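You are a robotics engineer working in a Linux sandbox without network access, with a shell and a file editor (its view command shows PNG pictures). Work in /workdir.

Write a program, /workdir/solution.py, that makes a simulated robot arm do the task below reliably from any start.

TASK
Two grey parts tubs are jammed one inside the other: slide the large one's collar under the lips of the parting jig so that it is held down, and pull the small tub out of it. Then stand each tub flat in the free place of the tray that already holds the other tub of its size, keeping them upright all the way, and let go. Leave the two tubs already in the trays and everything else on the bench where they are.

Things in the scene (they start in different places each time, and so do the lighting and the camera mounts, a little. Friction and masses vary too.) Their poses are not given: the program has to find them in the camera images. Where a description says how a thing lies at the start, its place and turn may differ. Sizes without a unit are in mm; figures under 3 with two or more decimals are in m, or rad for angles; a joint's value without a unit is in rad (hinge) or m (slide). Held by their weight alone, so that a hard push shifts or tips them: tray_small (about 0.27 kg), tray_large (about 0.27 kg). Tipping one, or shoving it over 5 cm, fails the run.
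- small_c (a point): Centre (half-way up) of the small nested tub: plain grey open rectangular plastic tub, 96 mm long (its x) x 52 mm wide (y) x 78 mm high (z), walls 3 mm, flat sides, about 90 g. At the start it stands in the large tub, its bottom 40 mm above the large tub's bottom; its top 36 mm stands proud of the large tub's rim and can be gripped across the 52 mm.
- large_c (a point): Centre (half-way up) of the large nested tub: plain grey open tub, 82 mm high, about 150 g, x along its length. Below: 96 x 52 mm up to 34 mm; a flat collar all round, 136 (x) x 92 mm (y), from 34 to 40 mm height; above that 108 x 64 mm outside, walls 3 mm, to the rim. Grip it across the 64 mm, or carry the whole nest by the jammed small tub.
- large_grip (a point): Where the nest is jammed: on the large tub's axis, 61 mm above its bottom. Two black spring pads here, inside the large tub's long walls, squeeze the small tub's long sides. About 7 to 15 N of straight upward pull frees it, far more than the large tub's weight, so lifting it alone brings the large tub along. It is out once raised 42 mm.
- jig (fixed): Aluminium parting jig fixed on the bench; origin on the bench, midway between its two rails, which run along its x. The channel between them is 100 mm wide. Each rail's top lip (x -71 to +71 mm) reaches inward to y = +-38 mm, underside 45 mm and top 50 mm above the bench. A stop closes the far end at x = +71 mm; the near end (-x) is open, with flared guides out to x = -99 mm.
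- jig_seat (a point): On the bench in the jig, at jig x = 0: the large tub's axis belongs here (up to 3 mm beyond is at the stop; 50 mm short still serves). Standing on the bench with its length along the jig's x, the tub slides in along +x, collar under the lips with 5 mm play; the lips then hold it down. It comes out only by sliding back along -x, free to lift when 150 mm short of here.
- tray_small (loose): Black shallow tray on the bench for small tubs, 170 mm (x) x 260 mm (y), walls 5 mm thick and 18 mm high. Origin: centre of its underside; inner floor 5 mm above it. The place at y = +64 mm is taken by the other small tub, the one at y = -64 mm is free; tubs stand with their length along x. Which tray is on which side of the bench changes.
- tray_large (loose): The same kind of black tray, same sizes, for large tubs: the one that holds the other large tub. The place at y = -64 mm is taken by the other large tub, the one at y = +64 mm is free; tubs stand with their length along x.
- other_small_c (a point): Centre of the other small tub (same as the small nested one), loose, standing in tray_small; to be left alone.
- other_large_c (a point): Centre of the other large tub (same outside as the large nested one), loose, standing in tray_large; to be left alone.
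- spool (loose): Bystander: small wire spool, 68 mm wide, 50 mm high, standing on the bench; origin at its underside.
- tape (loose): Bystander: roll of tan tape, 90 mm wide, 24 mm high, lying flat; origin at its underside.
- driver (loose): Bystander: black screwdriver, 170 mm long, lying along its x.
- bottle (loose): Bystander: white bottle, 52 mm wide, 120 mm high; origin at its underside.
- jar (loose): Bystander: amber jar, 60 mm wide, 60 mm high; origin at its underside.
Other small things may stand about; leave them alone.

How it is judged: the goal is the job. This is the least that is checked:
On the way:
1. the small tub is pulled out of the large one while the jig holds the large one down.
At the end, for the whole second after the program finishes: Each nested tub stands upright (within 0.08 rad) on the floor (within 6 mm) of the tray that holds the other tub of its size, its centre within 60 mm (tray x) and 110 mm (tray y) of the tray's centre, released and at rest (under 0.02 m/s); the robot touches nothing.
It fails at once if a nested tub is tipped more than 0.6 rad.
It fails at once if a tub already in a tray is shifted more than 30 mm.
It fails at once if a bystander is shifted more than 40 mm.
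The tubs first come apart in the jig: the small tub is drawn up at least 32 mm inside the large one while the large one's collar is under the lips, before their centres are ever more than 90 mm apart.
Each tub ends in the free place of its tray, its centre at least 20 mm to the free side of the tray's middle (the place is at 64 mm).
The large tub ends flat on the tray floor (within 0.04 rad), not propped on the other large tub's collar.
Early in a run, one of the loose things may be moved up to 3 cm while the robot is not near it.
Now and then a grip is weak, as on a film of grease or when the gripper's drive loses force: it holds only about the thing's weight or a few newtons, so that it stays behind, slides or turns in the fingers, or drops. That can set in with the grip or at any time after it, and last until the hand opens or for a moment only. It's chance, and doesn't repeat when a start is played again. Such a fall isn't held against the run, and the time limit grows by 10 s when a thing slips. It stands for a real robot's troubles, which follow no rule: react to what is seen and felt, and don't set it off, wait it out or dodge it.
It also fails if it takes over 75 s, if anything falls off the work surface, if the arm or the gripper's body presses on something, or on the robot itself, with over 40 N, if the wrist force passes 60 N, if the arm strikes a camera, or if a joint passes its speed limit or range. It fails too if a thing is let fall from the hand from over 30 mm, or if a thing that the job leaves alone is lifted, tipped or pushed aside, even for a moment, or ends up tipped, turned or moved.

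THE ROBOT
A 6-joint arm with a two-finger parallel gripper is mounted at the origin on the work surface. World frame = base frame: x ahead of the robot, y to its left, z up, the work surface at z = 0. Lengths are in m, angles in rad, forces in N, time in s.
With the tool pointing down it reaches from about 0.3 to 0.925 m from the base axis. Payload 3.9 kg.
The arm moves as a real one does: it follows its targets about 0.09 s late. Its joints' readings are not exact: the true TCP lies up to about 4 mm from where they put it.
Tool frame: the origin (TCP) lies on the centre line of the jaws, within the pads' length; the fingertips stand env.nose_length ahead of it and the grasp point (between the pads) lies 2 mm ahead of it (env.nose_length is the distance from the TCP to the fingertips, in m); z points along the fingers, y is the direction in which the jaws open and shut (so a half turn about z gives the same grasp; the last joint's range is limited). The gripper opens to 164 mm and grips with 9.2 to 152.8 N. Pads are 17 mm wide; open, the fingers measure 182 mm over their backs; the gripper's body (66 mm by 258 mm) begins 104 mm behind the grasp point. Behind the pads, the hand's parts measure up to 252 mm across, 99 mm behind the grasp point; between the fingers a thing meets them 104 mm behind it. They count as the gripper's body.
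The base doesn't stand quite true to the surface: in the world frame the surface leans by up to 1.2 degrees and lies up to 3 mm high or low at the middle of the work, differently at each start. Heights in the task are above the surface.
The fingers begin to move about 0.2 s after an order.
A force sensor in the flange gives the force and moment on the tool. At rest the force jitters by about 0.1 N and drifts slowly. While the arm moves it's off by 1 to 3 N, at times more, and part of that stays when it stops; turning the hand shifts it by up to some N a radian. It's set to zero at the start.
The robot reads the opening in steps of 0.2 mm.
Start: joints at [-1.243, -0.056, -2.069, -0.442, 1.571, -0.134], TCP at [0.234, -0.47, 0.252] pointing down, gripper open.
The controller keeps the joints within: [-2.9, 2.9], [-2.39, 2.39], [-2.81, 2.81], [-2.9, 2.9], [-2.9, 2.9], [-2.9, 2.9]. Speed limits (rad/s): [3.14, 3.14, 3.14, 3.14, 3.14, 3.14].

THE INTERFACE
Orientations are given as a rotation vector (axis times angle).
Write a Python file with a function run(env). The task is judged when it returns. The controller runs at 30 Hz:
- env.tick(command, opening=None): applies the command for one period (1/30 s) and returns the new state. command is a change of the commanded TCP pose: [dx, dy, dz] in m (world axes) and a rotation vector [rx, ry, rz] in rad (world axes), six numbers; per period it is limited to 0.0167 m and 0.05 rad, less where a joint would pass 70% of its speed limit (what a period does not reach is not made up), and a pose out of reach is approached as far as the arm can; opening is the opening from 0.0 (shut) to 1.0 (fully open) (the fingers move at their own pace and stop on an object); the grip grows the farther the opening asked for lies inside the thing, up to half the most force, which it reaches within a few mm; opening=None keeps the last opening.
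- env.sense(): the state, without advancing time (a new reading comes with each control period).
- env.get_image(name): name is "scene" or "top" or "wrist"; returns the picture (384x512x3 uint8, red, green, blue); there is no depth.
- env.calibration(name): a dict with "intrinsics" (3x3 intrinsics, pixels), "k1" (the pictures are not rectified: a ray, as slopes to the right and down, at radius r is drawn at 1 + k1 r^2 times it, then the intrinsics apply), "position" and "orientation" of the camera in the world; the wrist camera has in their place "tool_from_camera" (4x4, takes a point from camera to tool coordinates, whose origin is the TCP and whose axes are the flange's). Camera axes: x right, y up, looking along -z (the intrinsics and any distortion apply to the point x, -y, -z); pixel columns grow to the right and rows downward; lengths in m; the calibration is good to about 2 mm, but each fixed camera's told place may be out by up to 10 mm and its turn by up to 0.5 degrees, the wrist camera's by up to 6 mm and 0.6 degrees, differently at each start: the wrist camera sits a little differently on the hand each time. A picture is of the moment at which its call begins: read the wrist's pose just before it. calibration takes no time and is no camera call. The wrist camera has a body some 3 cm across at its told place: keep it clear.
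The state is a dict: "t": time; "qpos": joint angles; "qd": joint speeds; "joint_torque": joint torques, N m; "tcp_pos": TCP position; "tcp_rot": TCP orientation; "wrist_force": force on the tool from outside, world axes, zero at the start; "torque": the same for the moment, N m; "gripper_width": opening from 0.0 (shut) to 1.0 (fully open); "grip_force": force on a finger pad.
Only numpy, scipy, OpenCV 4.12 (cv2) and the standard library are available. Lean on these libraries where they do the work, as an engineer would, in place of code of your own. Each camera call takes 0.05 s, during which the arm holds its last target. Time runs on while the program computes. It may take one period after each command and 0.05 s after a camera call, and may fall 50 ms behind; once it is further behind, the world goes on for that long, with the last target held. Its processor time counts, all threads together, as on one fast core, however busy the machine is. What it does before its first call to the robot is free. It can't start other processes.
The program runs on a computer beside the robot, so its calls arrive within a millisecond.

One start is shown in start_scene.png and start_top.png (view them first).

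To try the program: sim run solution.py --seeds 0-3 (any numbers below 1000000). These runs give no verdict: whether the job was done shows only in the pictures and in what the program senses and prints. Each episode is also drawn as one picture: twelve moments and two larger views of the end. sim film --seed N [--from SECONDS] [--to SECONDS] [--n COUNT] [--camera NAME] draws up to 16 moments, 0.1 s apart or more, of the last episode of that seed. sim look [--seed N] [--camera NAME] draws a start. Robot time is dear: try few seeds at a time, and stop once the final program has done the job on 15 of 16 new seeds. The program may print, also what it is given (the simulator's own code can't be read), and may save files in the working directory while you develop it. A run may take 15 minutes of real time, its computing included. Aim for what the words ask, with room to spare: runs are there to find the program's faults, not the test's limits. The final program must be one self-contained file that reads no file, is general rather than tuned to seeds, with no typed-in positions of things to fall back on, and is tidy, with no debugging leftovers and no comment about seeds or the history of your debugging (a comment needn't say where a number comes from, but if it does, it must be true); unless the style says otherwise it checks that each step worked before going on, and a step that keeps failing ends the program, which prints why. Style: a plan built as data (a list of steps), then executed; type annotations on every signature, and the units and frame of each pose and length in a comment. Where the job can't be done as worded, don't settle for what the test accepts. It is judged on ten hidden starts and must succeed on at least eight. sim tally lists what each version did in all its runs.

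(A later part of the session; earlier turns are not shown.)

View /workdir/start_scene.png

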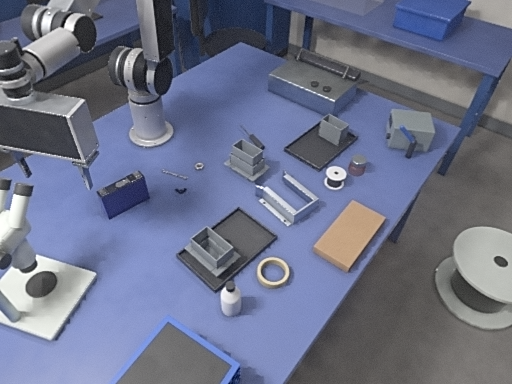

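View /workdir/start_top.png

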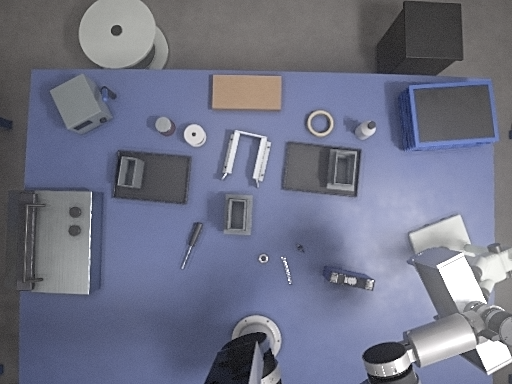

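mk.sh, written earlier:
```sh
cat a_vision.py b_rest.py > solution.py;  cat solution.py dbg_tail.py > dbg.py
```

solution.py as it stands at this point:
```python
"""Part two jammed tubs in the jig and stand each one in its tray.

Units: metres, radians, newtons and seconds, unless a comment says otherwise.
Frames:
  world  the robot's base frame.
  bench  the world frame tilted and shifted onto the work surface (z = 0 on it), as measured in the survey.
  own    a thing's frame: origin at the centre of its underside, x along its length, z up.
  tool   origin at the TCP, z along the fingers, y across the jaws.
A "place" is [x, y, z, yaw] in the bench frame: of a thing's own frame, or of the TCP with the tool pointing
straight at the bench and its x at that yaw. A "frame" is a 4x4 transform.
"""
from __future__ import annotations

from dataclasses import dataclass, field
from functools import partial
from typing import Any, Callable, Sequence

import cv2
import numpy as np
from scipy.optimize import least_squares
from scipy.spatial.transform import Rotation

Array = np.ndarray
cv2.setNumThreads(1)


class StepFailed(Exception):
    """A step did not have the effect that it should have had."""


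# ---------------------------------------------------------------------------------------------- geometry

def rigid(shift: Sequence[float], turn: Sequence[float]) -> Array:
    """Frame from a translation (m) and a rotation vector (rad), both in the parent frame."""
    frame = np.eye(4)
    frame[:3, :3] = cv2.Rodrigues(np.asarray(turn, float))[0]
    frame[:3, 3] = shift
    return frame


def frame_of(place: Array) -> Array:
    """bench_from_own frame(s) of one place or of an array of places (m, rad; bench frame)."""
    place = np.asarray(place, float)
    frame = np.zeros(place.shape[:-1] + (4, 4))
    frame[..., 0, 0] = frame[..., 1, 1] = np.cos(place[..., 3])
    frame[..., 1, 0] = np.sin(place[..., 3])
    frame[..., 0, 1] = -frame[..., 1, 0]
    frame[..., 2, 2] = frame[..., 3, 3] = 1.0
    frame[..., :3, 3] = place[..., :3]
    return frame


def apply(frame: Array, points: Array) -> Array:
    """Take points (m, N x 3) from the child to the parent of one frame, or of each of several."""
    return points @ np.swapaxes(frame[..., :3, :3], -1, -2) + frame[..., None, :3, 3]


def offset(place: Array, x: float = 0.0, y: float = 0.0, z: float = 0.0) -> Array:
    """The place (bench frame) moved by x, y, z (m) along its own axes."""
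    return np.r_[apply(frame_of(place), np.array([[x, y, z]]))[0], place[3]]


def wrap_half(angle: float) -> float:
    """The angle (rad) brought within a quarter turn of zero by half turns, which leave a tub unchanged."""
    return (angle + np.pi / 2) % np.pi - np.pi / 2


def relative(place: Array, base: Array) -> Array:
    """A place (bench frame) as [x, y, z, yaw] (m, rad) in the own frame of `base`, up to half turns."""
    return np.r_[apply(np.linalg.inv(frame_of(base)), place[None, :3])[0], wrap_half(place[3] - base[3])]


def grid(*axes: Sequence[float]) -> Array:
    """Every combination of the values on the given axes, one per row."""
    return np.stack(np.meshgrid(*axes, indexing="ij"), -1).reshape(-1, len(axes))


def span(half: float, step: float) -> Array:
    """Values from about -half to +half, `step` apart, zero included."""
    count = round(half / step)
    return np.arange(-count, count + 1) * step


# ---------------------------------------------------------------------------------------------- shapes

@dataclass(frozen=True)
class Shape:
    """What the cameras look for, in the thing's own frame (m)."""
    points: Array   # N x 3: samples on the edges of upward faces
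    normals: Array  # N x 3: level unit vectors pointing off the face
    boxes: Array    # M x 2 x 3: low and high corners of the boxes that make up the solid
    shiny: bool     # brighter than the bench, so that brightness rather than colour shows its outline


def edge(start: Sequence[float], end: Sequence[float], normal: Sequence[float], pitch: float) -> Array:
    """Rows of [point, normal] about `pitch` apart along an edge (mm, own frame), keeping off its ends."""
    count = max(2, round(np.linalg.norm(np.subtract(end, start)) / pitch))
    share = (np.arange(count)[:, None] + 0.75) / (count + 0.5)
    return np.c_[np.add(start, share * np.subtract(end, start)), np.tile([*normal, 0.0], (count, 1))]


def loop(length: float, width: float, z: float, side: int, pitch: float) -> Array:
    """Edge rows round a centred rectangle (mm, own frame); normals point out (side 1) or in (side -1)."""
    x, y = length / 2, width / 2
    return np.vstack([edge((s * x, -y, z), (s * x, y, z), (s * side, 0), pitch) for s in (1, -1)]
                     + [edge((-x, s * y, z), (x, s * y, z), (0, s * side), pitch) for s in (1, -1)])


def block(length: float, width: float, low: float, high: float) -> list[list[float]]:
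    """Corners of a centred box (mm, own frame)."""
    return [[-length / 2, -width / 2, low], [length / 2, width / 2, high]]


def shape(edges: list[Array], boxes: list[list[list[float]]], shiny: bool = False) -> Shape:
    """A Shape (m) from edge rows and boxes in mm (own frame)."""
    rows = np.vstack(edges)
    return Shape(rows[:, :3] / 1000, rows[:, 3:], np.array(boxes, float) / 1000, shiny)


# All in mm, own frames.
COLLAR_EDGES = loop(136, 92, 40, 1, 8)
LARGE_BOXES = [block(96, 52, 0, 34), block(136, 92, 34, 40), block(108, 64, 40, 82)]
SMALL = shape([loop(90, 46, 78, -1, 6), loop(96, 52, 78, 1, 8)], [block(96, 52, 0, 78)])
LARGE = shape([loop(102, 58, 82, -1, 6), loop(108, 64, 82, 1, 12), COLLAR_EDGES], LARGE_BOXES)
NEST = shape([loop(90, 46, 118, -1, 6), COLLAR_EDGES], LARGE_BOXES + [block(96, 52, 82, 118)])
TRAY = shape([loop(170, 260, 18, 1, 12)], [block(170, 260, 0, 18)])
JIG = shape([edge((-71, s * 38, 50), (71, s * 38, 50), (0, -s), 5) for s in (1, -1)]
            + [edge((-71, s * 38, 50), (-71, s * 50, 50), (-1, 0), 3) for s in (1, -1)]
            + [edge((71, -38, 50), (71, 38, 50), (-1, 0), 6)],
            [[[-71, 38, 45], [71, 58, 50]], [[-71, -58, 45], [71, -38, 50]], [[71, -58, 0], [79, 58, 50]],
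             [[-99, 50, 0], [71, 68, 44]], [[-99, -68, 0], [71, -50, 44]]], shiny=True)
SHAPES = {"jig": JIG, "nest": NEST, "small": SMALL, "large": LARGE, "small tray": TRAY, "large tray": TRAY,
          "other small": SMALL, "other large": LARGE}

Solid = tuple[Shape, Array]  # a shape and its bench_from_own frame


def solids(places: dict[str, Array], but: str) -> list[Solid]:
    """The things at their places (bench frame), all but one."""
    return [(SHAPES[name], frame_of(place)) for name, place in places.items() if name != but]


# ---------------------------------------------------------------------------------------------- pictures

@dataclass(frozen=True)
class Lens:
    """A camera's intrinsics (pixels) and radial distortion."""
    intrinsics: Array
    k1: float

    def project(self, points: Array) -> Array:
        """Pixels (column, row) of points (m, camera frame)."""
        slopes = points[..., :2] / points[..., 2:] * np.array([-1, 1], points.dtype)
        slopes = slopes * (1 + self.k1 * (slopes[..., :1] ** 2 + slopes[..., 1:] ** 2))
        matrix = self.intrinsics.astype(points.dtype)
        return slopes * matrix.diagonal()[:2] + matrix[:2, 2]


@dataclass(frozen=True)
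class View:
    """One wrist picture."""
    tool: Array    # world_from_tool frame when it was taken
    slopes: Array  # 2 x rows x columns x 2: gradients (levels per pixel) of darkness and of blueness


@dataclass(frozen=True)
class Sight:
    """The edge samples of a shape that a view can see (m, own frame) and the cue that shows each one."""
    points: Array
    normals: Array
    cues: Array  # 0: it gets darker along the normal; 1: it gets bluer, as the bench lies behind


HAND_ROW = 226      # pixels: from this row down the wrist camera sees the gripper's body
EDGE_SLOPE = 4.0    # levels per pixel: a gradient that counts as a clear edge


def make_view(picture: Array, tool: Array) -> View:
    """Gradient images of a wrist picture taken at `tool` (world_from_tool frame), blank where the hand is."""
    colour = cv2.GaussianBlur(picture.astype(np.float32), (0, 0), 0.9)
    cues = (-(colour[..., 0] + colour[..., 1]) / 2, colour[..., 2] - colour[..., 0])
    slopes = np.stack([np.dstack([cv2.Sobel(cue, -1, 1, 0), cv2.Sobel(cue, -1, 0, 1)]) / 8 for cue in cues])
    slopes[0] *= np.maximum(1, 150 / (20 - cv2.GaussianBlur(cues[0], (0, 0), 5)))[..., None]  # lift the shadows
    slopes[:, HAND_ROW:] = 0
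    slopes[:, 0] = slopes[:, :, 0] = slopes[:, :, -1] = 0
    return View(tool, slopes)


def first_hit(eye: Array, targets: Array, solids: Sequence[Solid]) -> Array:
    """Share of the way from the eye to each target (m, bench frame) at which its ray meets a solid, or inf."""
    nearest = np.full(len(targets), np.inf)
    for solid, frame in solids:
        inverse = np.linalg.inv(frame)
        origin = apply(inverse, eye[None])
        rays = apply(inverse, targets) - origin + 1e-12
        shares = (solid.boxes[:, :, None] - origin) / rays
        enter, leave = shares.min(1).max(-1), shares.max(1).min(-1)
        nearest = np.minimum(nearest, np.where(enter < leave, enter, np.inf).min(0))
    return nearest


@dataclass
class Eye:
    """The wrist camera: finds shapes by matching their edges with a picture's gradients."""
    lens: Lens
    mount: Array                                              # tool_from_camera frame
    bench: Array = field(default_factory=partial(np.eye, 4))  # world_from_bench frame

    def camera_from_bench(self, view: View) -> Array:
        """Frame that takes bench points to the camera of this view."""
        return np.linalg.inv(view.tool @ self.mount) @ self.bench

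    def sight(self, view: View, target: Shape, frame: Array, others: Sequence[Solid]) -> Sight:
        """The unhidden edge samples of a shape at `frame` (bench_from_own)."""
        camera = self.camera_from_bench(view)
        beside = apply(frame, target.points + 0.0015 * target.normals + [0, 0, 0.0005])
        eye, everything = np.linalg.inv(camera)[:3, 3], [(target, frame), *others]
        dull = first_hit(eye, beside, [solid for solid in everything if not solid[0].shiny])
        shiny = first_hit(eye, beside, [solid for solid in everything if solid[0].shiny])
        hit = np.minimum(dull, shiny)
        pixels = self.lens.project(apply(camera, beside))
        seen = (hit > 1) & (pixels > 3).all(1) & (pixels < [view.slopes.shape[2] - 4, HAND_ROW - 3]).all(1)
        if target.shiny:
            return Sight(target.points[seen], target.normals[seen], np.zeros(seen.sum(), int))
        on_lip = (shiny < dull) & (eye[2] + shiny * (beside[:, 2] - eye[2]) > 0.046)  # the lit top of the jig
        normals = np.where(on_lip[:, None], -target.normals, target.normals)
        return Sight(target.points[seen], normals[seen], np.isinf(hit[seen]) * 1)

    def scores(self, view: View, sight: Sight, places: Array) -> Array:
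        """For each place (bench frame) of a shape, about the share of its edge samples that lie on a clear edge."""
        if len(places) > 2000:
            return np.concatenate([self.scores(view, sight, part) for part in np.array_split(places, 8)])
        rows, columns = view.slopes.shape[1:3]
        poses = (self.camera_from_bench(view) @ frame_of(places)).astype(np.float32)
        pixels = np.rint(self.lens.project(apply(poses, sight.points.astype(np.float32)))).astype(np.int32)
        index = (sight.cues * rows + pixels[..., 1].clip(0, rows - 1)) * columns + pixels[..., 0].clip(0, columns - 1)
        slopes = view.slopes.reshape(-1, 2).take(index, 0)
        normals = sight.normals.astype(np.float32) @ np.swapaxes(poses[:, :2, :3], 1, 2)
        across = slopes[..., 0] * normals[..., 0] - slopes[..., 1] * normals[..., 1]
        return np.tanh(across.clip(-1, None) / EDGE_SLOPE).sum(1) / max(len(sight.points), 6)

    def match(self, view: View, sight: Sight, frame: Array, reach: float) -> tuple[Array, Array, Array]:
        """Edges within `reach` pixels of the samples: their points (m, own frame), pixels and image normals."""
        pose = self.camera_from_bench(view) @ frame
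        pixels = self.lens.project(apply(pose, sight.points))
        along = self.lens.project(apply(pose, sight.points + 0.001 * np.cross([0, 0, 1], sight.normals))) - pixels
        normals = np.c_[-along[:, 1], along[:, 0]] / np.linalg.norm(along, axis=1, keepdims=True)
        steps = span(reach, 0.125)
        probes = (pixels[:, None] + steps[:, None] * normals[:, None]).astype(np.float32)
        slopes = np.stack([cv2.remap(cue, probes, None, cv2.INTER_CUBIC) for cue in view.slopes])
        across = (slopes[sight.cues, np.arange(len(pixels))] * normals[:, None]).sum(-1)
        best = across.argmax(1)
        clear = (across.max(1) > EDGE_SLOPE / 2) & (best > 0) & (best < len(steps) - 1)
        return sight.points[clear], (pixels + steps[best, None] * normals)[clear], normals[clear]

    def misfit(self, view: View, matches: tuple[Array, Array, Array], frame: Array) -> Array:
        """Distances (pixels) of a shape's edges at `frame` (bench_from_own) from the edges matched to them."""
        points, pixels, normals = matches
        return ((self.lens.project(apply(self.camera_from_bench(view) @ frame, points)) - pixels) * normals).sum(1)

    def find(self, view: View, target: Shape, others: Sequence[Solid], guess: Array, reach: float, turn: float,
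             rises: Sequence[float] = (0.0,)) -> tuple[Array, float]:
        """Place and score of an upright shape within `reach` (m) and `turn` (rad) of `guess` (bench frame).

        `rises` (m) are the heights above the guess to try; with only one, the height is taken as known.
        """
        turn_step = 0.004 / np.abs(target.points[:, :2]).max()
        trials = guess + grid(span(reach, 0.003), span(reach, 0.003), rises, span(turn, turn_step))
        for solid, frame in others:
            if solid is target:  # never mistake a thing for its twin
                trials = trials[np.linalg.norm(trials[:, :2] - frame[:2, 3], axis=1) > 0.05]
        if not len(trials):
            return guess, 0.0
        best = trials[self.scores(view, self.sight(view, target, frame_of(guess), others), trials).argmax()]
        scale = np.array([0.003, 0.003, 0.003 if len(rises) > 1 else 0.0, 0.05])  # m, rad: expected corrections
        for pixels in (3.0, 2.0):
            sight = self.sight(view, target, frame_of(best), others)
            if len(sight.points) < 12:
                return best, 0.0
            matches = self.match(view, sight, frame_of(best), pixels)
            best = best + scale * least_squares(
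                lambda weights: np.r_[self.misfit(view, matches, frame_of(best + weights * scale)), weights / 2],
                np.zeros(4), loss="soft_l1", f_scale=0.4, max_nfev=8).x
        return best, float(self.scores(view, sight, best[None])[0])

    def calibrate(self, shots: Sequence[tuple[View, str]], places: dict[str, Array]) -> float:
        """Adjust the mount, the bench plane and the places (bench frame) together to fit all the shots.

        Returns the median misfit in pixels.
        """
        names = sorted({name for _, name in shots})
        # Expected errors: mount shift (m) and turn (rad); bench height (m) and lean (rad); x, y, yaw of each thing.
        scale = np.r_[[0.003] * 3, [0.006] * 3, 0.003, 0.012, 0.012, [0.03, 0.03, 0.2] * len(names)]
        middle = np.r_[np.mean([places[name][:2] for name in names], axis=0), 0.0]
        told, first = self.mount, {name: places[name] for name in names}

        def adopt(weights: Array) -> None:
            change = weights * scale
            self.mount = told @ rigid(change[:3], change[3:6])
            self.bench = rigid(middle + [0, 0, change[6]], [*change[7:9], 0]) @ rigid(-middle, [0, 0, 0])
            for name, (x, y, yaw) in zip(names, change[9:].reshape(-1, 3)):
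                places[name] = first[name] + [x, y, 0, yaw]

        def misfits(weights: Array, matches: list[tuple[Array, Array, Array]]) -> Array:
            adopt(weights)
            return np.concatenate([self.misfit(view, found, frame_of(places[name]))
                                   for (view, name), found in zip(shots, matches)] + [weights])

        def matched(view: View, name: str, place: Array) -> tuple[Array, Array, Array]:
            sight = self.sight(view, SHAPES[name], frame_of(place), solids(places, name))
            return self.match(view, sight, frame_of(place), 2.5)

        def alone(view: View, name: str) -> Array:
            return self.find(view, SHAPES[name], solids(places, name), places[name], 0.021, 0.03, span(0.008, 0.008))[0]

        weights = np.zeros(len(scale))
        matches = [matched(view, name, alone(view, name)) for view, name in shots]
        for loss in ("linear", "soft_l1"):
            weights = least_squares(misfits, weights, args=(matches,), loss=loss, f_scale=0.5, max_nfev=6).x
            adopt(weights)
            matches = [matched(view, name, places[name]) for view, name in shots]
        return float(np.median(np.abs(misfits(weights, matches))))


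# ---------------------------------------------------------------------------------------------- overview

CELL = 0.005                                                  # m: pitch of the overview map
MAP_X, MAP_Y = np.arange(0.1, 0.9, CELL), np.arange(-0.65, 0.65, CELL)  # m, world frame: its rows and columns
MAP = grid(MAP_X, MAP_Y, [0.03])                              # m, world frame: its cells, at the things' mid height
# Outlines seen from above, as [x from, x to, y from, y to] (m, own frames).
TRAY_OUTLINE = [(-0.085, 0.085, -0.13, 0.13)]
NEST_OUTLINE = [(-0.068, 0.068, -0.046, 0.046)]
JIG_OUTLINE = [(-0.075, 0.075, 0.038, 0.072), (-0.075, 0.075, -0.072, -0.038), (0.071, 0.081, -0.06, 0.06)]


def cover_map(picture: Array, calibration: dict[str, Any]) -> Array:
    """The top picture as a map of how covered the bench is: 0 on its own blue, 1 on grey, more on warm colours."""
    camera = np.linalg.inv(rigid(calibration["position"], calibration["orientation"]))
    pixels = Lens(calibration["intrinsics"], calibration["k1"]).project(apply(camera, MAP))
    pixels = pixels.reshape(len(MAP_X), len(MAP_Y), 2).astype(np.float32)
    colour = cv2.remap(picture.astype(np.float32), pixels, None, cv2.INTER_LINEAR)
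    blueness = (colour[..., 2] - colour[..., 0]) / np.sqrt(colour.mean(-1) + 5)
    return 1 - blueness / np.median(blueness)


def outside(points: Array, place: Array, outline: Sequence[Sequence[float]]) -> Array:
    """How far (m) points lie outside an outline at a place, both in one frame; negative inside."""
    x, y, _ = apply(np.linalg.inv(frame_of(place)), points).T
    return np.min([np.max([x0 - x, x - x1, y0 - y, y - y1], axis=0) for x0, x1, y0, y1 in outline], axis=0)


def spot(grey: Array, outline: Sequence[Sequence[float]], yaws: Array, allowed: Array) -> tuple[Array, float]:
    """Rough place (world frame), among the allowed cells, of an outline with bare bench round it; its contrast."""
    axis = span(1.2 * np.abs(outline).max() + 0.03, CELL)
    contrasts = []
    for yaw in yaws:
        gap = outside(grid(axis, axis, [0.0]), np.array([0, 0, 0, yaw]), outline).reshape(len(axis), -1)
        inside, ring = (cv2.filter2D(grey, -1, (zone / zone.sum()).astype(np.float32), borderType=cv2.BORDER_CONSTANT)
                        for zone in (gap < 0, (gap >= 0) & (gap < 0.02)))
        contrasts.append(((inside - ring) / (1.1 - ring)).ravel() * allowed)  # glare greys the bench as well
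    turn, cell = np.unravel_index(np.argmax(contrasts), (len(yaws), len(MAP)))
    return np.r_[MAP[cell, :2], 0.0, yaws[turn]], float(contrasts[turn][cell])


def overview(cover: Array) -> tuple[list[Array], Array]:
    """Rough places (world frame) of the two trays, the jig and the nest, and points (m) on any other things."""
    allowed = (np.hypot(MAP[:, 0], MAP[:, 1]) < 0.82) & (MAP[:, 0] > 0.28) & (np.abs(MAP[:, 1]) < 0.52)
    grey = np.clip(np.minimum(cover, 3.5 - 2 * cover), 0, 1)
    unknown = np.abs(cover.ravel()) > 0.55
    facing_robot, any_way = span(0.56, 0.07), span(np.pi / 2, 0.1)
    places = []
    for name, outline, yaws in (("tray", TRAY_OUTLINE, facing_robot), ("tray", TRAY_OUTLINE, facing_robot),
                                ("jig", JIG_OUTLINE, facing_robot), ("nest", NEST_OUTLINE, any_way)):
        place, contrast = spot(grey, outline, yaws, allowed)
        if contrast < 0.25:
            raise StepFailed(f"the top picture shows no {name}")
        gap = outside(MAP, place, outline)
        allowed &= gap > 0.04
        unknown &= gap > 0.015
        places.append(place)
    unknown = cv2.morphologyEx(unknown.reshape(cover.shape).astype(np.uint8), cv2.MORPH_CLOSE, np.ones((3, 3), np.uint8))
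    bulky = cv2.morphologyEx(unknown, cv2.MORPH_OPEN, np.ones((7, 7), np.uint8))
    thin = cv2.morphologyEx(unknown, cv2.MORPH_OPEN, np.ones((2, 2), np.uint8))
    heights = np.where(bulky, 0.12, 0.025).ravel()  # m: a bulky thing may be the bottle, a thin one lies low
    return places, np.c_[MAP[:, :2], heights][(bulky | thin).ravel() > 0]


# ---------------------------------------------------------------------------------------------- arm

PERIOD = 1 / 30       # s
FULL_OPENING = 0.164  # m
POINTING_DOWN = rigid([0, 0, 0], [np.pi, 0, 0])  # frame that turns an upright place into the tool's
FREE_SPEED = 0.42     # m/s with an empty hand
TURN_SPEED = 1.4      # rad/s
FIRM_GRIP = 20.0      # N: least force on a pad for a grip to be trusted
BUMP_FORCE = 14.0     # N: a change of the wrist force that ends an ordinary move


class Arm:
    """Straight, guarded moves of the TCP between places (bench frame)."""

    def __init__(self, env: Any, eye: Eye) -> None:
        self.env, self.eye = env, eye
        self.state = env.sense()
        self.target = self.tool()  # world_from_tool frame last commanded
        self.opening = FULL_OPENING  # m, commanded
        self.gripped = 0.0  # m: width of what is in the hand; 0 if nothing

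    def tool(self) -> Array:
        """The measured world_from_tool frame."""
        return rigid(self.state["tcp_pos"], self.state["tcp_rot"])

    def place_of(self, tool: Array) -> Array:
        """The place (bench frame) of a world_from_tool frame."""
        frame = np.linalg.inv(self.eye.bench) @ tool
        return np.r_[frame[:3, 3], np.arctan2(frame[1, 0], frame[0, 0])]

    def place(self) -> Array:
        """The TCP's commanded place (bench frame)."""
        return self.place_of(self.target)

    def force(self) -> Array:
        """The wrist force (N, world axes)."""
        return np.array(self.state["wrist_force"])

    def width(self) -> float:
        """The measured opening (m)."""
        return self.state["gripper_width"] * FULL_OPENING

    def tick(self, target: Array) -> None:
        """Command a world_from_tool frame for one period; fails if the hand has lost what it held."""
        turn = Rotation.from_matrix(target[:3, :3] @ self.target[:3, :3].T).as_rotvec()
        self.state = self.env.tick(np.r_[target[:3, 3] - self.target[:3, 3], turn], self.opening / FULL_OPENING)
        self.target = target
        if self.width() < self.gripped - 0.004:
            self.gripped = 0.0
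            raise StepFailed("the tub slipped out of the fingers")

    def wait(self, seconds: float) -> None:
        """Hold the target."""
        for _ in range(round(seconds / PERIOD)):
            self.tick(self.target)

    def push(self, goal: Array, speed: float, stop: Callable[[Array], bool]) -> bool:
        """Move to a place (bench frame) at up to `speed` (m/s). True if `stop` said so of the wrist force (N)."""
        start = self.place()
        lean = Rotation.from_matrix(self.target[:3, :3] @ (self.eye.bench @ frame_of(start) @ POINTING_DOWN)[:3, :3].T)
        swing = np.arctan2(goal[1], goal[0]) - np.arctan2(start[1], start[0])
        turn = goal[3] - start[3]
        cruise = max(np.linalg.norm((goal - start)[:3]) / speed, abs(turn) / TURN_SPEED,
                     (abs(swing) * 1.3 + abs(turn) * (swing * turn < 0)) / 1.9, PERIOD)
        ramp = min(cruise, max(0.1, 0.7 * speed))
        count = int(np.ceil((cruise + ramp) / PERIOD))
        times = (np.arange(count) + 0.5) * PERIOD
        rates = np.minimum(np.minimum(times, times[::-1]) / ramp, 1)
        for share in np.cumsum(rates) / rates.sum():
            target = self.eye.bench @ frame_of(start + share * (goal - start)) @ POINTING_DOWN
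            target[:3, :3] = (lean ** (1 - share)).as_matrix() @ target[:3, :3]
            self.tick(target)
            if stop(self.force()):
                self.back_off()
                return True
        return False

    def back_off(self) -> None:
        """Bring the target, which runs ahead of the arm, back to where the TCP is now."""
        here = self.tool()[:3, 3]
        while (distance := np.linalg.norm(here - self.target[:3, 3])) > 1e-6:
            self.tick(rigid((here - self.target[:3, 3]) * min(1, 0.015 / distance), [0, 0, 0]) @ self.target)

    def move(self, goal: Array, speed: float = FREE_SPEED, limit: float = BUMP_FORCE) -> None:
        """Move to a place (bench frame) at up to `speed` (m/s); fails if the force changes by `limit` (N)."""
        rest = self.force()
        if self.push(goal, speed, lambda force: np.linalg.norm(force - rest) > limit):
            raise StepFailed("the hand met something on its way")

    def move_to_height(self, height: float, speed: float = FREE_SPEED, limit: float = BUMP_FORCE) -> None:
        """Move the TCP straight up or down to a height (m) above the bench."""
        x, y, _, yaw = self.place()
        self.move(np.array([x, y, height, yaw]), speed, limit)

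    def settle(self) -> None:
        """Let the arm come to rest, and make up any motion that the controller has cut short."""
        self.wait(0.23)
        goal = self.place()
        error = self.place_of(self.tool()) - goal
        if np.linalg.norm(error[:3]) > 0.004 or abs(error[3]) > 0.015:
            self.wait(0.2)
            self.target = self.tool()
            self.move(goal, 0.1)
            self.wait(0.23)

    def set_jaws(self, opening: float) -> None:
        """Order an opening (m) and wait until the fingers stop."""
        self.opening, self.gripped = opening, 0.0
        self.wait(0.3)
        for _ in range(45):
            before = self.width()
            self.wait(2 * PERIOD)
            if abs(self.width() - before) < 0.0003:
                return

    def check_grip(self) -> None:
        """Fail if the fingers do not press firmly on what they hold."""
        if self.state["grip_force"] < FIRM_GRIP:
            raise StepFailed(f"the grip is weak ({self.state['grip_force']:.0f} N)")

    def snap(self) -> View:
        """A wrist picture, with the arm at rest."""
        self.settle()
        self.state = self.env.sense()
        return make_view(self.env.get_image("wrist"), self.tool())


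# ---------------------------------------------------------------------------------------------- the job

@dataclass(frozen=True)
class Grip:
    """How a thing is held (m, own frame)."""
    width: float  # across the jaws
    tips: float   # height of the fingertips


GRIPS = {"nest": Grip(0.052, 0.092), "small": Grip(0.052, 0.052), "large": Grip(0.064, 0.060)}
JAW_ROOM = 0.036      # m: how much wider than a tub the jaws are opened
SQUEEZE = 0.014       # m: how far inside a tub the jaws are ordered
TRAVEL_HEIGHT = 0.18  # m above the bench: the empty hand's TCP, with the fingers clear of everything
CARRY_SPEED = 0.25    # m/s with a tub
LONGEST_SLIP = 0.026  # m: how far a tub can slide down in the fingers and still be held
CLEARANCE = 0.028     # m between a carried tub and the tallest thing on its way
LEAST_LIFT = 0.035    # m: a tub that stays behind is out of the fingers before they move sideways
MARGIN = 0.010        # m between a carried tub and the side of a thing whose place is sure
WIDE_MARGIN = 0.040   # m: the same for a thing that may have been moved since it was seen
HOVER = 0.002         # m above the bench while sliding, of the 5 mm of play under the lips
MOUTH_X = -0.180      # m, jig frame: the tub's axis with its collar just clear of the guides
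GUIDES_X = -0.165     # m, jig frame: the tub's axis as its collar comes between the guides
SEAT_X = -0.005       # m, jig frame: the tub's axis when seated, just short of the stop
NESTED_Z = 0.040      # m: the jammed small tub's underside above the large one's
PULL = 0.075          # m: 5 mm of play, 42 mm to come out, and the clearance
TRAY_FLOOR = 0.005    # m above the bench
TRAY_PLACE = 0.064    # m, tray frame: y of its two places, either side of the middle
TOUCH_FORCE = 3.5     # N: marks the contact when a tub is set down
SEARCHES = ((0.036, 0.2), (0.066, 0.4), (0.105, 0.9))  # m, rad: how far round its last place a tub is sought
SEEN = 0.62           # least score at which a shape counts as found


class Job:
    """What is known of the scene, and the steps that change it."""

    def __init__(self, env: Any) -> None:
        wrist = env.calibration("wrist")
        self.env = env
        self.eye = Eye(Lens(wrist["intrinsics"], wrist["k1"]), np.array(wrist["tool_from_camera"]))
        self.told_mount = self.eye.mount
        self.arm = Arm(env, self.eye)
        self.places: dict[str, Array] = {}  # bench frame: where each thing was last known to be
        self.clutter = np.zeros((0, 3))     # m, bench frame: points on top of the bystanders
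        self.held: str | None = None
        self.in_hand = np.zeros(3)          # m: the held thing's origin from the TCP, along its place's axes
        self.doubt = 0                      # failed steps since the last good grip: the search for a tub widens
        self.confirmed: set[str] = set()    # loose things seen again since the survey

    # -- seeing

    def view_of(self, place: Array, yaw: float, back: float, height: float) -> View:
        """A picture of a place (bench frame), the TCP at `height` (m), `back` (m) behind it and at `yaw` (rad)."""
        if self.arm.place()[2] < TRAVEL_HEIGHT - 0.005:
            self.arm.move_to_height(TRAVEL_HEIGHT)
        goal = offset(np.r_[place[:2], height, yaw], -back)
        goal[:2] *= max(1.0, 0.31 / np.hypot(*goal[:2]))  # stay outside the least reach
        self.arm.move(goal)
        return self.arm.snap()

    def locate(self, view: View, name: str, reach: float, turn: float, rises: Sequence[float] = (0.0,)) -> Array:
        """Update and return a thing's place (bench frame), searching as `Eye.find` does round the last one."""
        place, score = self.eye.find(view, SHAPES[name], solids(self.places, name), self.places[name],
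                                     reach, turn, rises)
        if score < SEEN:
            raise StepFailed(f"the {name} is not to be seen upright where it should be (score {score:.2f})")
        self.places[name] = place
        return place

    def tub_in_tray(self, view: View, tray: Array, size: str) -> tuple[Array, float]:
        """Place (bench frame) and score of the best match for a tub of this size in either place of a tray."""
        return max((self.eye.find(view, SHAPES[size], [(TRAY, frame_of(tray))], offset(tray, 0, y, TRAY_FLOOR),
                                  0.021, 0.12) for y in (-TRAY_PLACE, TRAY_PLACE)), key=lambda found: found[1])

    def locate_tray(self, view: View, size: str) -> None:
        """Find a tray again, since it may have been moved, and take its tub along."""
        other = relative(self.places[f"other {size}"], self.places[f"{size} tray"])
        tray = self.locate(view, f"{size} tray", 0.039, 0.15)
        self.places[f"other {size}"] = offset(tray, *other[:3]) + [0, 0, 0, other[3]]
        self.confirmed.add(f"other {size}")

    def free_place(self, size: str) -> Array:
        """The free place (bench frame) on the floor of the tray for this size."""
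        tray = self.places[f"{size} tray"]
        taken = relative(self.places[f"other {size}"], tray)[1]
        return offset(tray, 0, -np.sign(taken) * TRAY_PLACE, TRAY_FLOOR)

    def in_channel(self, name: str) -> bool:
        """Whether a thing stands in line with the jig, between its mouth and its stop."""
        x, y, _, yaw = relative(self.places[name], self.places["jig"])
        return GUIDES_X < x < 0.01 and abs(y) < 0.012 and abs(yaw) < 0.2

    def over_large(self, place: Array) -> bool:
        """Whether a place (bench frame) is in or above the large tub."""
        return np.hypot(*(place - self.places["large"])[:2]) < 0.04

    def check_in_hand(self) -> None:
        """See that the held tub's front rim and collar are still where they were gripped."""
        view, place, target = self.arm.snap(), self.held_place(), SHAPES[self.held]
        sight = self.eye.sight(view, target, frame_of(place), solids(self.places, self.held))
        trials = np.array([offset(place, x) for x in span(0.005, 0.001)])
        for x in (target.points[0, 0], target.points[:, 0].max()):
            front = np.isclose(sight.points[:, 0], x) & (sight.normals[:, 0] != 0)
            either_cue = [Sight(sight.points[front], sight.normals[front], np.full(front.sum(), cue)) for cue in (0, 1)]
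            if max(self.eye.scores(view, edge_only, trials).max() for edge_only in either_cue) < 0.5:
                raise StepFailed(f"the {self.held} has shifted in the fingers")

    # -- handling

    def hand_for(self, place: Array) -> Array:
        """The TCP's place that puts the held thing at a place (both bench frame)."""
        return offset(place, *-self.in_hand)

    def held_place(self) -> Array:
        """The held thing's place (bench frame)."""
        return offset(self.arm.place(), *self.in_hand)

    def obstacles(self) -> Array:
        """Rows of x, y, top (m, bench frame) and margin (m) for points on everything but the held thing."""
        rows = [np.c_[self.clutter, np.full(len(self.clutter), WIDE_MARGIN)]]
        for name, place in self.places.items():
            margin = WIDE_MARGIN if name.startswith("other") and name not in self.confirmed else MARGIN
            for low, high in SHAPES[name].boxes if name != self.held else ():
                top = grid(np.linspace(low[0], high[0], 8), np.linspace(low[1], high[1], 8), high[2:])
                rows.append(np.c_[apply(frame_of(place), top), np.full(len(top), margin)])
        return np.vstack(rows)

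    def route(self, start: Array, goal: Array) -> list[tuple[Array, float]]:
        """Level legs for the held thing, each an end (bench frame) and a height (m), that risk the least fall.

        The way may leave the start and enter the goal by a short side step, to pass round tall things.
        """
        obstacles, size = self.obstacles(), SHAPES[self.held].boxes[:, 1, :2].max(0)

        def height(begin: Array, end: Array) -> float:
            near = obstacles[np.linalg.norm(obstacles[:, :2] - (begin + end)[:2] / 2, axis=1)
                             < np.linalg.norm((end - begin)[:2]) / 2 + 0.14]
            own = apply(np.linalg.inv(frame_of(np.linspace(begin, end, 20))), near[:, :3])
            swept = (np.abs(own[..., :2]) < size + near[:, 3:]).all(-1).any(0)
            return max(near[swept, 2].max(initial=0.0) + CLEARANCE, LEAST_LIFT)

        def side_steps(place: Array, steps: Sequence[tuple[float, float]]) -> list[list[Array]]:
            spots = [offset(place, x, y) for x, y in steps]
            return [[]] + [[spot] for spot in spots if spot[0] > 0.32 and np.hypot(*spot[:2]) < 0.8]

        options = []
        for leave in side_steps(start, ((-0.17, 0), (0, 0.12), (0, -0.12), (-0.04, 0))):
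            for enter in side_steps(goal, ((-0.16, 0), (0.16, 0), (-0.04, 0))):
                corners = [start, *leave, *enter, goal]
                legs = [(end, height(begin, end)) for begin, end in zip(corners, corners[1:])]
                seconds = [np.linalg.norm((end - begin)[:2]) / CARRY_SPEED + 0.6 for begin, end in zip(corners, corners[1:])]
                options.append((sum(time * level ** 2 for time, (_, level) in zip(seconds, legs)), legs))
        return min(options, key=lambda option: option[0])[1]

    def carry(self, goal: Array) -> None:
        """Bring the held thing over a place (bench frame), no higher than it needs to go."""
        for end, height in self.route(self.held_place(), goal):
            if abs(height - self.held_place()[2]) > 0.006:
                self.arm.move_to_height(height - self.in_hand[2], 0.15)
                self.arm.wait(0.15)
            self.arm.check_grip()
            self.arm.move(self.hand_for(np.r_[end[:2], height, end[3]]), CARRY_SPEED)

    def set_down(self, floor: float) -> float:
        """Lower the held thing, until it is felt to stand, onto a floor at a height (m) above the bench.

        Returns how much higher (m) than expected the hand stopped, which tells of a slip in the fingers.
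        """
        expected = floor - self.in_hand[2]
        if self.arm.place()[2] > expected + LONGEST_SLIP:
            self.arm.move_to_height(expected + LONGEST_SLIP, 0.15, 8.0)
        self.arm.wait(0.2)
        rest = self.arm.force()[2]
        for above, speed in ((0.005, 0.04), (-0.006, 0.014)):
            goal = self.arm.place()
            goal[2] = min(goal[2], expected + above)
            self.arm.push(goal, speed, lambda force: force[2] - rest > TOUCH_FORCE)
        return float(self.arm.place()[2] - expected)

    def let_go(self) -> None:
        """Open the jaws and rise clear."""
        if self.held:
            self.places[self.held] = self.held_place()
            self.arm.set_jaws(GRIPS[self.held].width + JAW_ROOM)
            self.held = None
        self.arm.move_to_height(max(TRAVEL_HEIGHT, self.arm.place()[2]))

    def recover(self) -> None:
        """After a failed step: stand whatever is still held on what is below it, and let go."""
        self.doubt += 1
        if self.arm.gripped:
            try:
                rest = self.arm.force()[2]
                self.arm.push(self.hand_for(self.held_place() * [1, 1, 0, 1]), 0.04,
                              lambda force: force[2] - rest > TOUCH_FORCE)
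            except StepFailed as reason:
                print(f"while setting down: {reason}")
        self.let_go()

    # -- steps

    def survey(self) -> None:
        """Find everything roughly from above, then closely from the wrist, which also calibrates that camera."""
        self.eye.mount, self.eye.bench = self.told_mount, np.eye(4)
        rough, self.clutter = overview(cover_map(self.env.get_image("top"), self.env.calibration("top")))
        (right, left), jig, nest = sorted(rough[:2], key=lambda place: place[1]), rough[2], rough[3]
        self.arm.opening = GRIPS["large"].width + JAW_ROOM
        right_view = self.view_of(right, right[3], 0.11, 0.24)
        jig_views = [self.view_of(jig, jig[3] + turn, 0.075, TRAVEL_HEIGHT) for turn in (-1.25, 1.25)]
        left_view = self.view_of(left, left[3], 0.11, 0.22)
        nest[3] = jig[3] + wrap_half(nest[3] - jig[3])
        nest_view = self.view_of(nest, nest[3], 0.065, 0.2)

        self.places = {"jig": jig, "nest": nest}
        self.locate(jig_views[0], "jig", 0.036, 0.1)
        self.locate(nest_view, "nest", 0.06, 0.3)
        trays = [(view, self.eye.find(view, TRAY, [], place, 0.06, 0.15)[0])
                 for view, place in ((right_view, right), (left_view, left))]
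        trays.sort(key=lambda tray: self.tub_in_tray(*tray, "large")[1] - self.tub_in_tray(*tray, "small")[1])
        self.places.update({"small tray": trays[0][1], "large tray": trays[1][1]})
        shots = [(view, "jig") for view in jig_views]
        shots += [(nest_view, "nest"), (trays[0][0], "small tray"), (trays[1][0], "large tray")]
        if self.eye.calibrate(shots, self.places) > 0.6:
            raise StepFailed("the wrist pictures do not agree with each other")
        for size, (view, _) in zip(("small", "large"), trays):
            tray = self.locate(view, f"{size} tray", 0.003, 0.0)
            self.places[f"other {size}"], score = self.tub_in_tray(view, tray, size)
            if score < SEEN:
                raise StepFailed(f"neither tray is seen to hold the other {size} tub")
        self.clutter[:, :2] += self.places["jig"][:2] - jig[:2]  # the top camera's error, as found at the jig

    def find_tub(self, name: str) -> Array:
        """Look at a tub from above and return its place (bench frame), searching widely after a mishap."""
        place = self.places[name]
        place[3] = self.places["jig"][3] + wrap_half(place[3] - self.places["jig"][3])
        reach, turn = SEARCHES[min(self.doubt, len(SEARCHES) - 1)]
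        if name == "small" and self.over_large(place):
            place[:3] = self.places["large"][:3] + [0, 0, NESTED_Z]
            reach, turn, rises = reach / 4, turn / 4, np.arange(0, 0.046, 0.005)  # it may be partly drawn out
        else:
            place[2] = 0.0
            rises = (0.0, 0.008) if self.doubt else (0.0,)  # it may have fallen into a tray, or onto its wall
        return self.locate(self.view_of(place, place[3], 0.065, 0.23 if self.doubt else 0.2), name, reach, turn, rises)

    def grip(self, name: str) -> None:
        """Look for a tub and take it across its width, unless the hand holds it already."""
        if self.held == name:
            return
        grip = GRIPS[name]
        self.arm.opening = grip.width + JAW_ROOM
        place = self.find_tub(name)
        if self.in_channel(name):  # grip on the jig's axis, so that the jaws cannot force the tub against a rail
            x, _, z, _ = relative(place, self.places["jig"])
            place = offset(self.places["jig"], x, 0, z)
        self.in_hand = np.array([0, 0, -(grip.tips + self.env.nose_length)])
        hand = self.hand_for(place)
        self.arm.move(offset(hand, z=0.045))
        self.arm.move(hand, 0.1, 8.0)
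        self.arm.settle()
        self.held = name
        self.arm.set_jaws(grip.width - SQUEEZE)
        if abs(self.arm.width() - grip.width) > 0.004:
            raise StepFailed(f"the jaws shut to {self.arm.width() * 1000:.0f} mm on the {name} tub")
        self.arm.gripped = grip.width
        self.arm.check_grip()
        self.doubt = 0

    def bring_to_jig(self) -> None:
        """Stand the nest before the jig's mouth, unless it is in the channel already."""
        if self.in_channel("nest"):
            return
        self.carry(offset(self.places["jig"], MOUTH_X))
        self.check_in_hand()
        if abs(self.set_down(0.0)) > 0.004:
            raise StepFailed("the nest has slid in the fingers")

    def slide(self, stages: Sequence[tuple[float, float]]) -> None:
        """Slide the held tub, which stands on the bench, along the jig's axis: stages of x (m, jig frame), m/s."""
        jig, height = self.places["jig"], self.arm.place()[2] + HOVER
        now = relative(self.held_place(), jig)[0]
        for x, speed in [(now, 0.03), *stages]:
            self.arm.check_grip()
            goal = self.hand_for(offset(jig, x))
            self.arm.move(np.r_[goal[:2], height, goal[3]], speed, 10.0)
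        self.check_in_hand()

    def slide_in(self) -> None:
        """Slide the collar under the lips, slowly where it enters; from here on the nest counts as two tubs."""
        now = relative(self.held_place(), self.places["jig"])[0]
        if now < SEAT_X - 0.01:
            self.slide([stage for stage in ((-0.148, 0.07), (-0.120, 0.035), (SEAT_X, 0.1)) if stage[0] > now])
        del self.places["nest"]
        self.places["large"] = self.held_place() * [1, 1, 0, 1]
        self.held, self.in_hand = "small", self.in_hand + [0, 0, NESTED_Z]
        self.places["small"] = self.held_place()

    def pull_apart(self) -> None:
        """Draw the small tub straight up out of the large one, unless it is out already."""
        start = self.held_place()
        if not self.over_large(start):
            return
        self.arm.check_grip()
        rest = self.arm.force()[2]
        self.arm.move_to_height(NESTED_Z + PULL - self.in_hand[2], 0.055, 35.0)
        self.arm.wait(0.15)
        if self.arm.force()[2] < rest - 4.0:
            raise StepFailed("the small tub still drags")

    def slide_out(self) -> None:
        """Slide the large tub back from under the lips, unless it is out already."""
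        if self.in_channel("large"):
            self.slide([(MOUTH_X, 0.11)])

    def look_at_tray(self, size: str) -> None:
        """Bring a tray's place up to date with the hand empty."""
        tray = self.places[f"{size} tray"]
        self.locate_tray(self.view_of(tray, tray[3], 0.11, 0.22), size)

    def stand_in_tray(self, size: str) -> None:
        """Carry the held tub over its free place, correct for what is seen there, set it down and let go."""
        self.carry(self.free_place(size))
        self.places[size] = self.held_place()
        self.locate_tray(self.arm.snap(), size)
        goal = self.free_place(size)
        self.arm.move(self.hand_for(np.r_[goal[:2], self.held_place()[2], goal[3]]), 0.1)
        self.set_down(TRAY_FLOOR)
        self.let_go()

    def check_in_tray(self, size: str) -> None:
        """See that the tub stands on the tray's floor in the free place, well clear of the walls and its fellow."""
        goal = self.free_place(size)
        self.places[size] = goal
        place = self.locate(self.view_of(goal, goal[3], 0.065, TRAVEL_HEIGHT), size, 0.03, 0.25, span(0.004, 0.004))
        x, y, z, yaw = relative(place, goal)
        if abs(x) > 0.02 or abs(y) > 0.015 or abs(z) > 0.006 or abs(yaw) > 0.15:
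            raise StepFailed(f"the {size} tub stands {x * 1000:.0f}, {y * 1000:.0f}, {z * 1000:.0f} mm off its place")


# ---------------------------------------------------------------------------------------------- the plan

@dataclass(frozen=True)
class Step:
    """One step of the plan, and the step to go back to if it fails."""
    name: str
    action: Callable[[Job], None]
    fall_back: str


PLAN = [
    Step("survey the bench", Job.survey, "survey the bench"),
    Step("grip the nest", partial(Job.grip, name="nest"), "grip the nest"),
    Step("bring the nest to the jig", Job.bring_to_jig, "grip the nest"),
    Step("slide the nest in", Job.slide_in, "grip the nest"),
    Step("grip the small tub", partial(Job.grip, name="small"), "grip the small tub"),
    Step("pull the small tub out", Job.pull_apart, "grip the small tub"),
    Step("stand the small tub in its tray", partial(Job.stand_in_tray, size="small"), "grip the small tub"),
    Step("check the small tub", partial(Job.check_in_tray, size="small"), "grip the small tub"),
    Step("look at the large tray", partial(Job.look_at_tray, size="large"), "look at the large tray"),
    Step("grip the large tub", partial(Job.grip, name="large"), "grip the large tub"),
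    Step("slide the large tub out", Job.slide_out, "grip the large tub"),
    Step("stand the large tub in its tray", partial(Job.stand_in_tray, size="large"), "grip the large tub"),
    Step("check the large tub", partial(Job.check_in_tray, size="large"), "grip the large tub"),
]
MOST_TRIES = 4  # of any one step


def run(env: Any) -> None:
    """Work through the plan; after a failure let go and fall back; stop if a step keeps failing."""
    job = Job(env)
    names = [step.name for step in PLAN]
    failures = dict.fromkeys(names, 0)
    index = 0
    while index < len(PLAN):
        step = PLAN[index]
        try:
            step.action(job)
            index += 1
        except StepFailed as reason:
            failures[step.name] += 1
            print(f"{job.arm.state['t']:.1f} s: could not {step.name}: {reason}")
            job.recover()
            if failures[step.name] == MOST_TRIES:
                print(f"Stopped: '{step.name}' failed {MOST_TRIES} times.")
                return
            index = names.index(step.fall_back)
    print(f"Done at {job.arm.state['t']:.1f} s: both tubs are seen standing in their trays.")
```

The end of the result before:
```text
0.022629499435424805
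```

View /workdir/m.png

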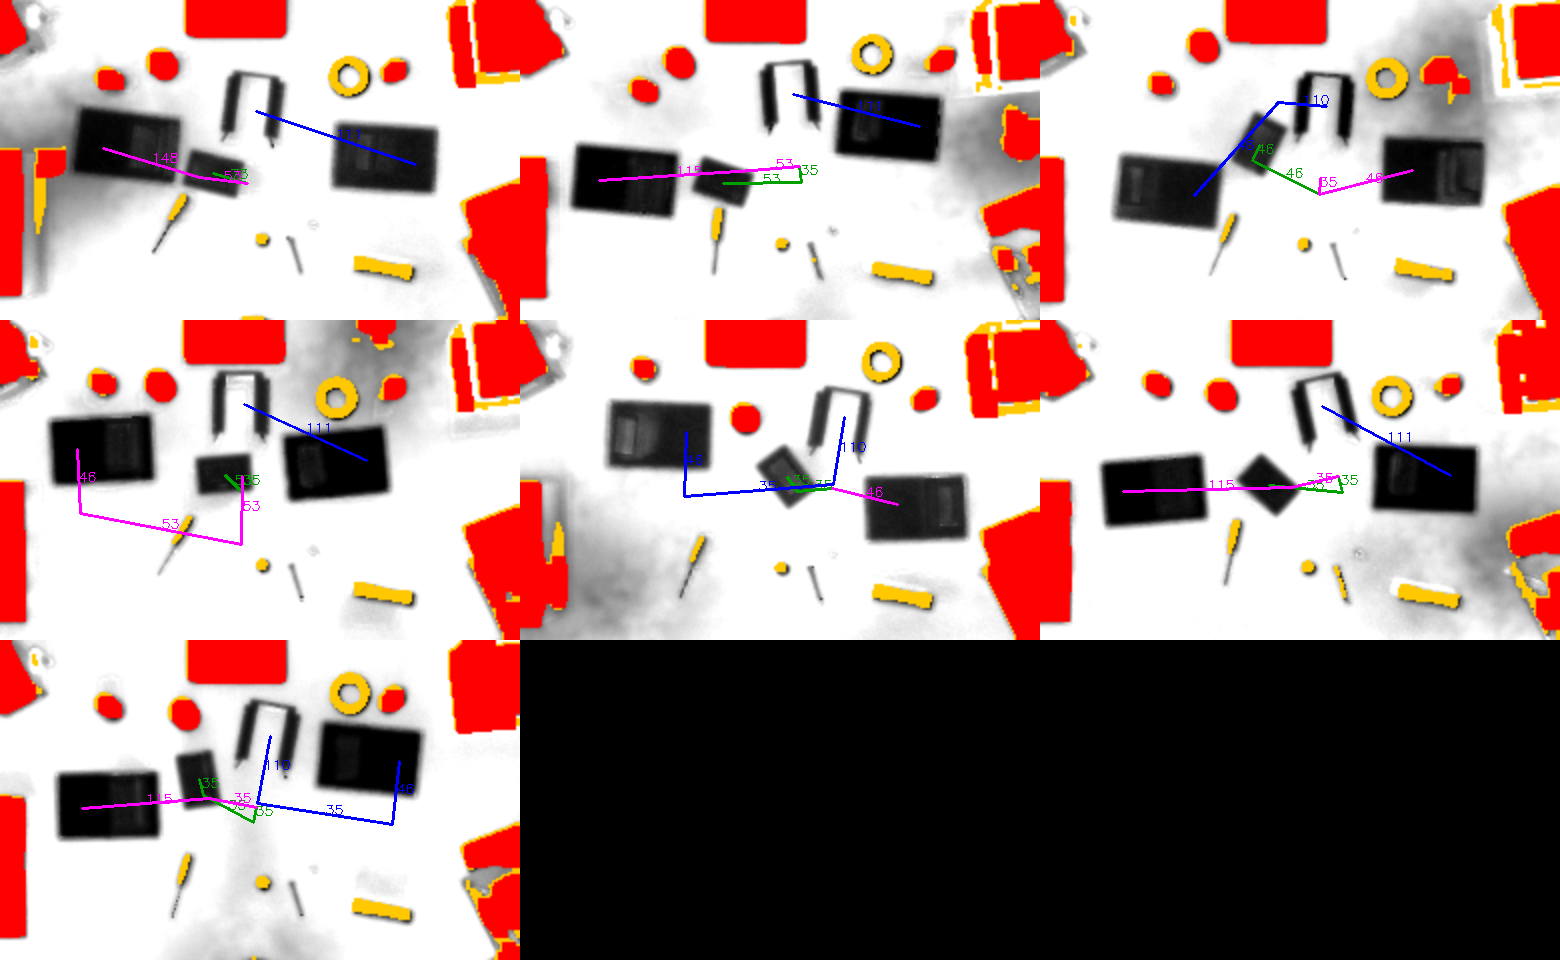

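```bash
cd /workdir; sed -i 's/spot\[0\] > 0.32/spot[0] > 0.35/' b_rest.py; sh mk.sh; rm log/*.txt; sim run dbg.py --seeds 17-24 | grep -v drawn; grep -h -E "front|touch|final|cal " log/*.txt | cut -c8- | sort | awk '{printf "%s | ", $0} NR%5==0{print ""}'
```

```text
seed 17: ran (42.85 s, 0.95 s of it while the program computed)
  peaks (forces smoothed over 0.04 s; joint_speed as a share of its limit): {'wrist_N': 8.66, 'joint_speed': 0.57}
  printed:
    Done at 41.5 s: both tubs are seen standing in their trays.
    log beedece8
seed 18: ran (44.92 s, 0.92 s of it while the program computed)
  peaks (forces smoothed over 0.04 s; joint_speed as a share of its limit): {'wrist_N': 6.26, 'joint_speed': 0.57}
  printed:
    Done at 43.6 s: both tubs are seen standing in their trays.
    log e5f90f0f
seed 19: ran (43.48 s, 0.91 s of it while the program computed)
  peaks (forces smoothed over 0.04 s; joint_speed as a share of its limit): {'wrist_N': 6.72, 'joint_speed': 0.58}
  printed:
    Done at 42.1 s: both tubs are seen standing in their trays.
    log 0dd61c7b
seed 20: stopped at 1.16 s: the arm or the gripper's body pressed on something with over 40 N (gripper body/arm wrist3 on microscope_c9) (1.16 s, 0.44 s of it while the program computed)
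  peaks (forces smoothed over 0.04 s; joint_speed as a share of its limit): {'wrist_N': 43.0, 'joint_speed': 0.29}
  printed:
    log c0d18e31
seed 21: ran (49.13 s, 1.37 s of it while the program computed)
  peaks (forces smoothed over 0.04 s; joint_speed as a share of its limit): {'wrist_N': 41.73, 'joint_speed': 0.58}
  printed:
    14.7 s: could not bring the nest to the jig: the nest has slid in the fingers
    20.4 s: could not slide the nest in: the hand met something on its way
    Done at 47.7 s: both tubs are seen standing in their trays.
    log 00330f46
seed 22: ran (45.08 s, 0.88 s of it while the program computed)
  peaks (forces smoothed over 0.04 s; joint_speed as a share of its limit): {'wrist_N': 6.6, 'joint_speed': 0.55}
  printed:
    Done at 43.7 s: both tubs are seen standing in their trays.
    log aaed3917
seed 23: ran (47.13 s, 0.92 s of it while the program computed)
  peaks (forces smoothed over 0.04 s; joint_speed as a share of its limit): {'wrist_N': 18.44, 'joint_speed': 0.59}
  printed:
    19.8 s: could not pull the small tub out: the grip is weak (7 N)
    Done at 45.8 s: both tubs are seen standing in their trays.
    log a5adf76d
seed 24: ran (56.73 s, 1.3 s of it while the program computed)
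  peaks (forces smoothed over 0.04 s; joint_speed as a share of its limit): {'wrist_N': 7.51, 'joint_speed': 0.56}
  printed:
    15.6 s: could not slide the nest in: the hand met something on its way
    22.0 s: could not slide the nest in: the hand met something on its way
    Done at 55.4 s: both tubs are seen standing in their trays.
    log efdaa442
8 run
  cal 0.12499999999999875 [ 0.0667  0.0065 -0.2154] [ 0.0088 -0.0097  0.9999 -0.0007] |   cal 0.1249999999999988 [ 0.0702  0.0073 -0.219 ] [ 0.0114  0.0098  0.9999 -0.0053] |   cal 0.1249999999999993 [ 0.0696  0.0075 -0.2208] [-0.0094 -0.0066  0.9999  0.0041] |   cal 0.12499999999999936 [ 0.0682  0.0042 -0.2168] [ 0.0313  0.0047  0.9995 -0.0128] |   cal 0.12499999999999943 [ 0.0637  0.006  -0.2158] [ 0.0114  0.0135  0.9998 -0.0038] | 
  cal 0.12500000000000133 [ 0.0631  0.0067 -0.217 ] [-0.0083 -0.0089  0.9999  0.0059] |   cal 0.12500000000000386 [ 0.0629  0.0109 -0.2187] [ 0.0104  0.0148  0.9998 -0.0054] |   final [ 0.0001  0.0638  0.0058 -0.0038] |   final [ 0.0001 -0.0644  0.0052 -0.0004] |   final [ 0.0003 -0.0639  0.0056  0.0163] | 
  final [ 0.0004  0.0641  0.0068 -0.0022] |   final [ 0.0005 -0.0642  0.0056  0.003 ] |   final [ 0.0009 -0.0638  0.0056  0.0015] |   final [ 0.0009 -0.0643  0.0056 -0.0009] |   final [-0.      0.0639  0.0055  0.0163] | 
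  final [-0.0002  0.0633  0.0064 -0.006 ] |   final [-0.0002 -0.0639  0.0068 -0.0031] |   final [-0.0003  0.0632  0.007  -0.0025] |   final [-0.0003  0.0637  0.0067 -0.0019] |   final [-0.0005 -0.0649  0.0054 -0.004 ] | 
  final [0.0002 0.0635 0.0059 0.0013] |   front 10 0.03 -1 |   front 10 0.04 -5 |   front 10 0.08 -2 |   front 10 0.11 4 | 
  front 10 0.15 5 |   front 10 0.16 5 |   front 10 0.46 1 |   front 10 0.48 1 |   front 10 0.49 5 | 
  front 10 0.59 -3 |   front 10 0.65 0 |   front 10 0.7 0 |   front 10 0.75 0 |   front 10 0.75 1 | 
  front 10 1.0 -1 |   front 10 1.0 -1 |   front 10 1.0 -3 |   front 10 1.0 0 |   front 10 1.0 0 | 
  front 10 1.0 0 |   front 10 1.0 0 |   front 10 1.0 0 |   front 10 1.0 0 |   front 10 1.0 0 | 
  front 10 1.0 0 |   front 10 1.0 1 |   front 10 1.0 1 |   front 10 1.0 1 |   front 12 0.36 -3 | 
  front 12 0.53 0 |   front 12 0.84 -3 |   front 12 0.91 0 |   front 12 0.92 0 |   front 12 0.93 1 | 
  front 12 0.95 -1 |   front 12 0.95 0 |   front 12 0.95 0 |   front 12 0.95 0 |   front 12 0.95 0 | 
  front 12 0.97 -1 |   front 12 0.97 -1 |   front 12 0.97 0 |   front 12 0.97 0 |   front 12 0.97 0 | 
  front 12 0.97 0 |   front 12 0.98 -1 |   front 12 0.98 -1 |   front 12 0.98 -1 |   front 12 0.98 -1 | 
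  front 12 0.98 0 |   front 12 0.98 0 |   front 12 0.98 0 |   front 12 0.98 0 |   front 12 0.98 0 | 
  front 12 0.98 0 |   front 12 0.98 0 |   front 12 0.98 1 |   front 12 0.99 0 |   front 12 0.99 1 | 
  front 12 1.0 0 |   front 8 -0.0 -5 |   front 8 -0.02 -2 |   front 8 0.0 0 |   front 8 0.02 5 | 
  front 8 0.03 4 |   front 8 0.03 5 |   front 8 0.04 3 |   front 8 0.04 5 |   front 8 0.08 1 | 
  front 8 0.08 4 |   front 8 0.08 4 |   front 8 0.08 4 |   front 8 0.11 3 |   front 8 0.12 -1 | 
  front 8 0.13 5 |   front 8 0.24 4 |   front 8 0.67 3 |   front 8 0.91 0 |   front 8 0.99 1 | 
  front 8 1.0 -1 |   front 8 1.0 -1 |   front 8 1.0 -1 |   front 8 1.0 0 |   front 8 1.0 0 | 
  front 8 1.0 0 |   front 8 1.0 0 |   front 8 1.0 0 |   front 8 1.0 0 |   front 8 1.0 0 | 
  front 8 1.0 1 |   front 8 1.0 1 |   front 8 1.0 2 |   touch err mm -0.0 |   touch err mm 0.2 | 
  touch err mm 0.2 |   touch err mm 0.3 |   touch err mm 0.5 |   touch err mm 0.5 |   touch err mm 0.5 | 
  touch err mm 0.5 |   touch err mm 0.7 |   touch err mm 0.7 |   touch err mm 0.8 |   touch err mm 0.9 | 
  touch err mm 0.9 |   touch err mm 1.1 |   touch err mm 1.2 |   touch err mm 1.2 |   touch err mm 1.2 | 
  touch err mm 1.3 |   touch err mm 1.4 |   touch err mm 1.6 |   touch err mm 18.6 |   touch err mm 2.7 | 
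  touch err mm 3.2 |
```

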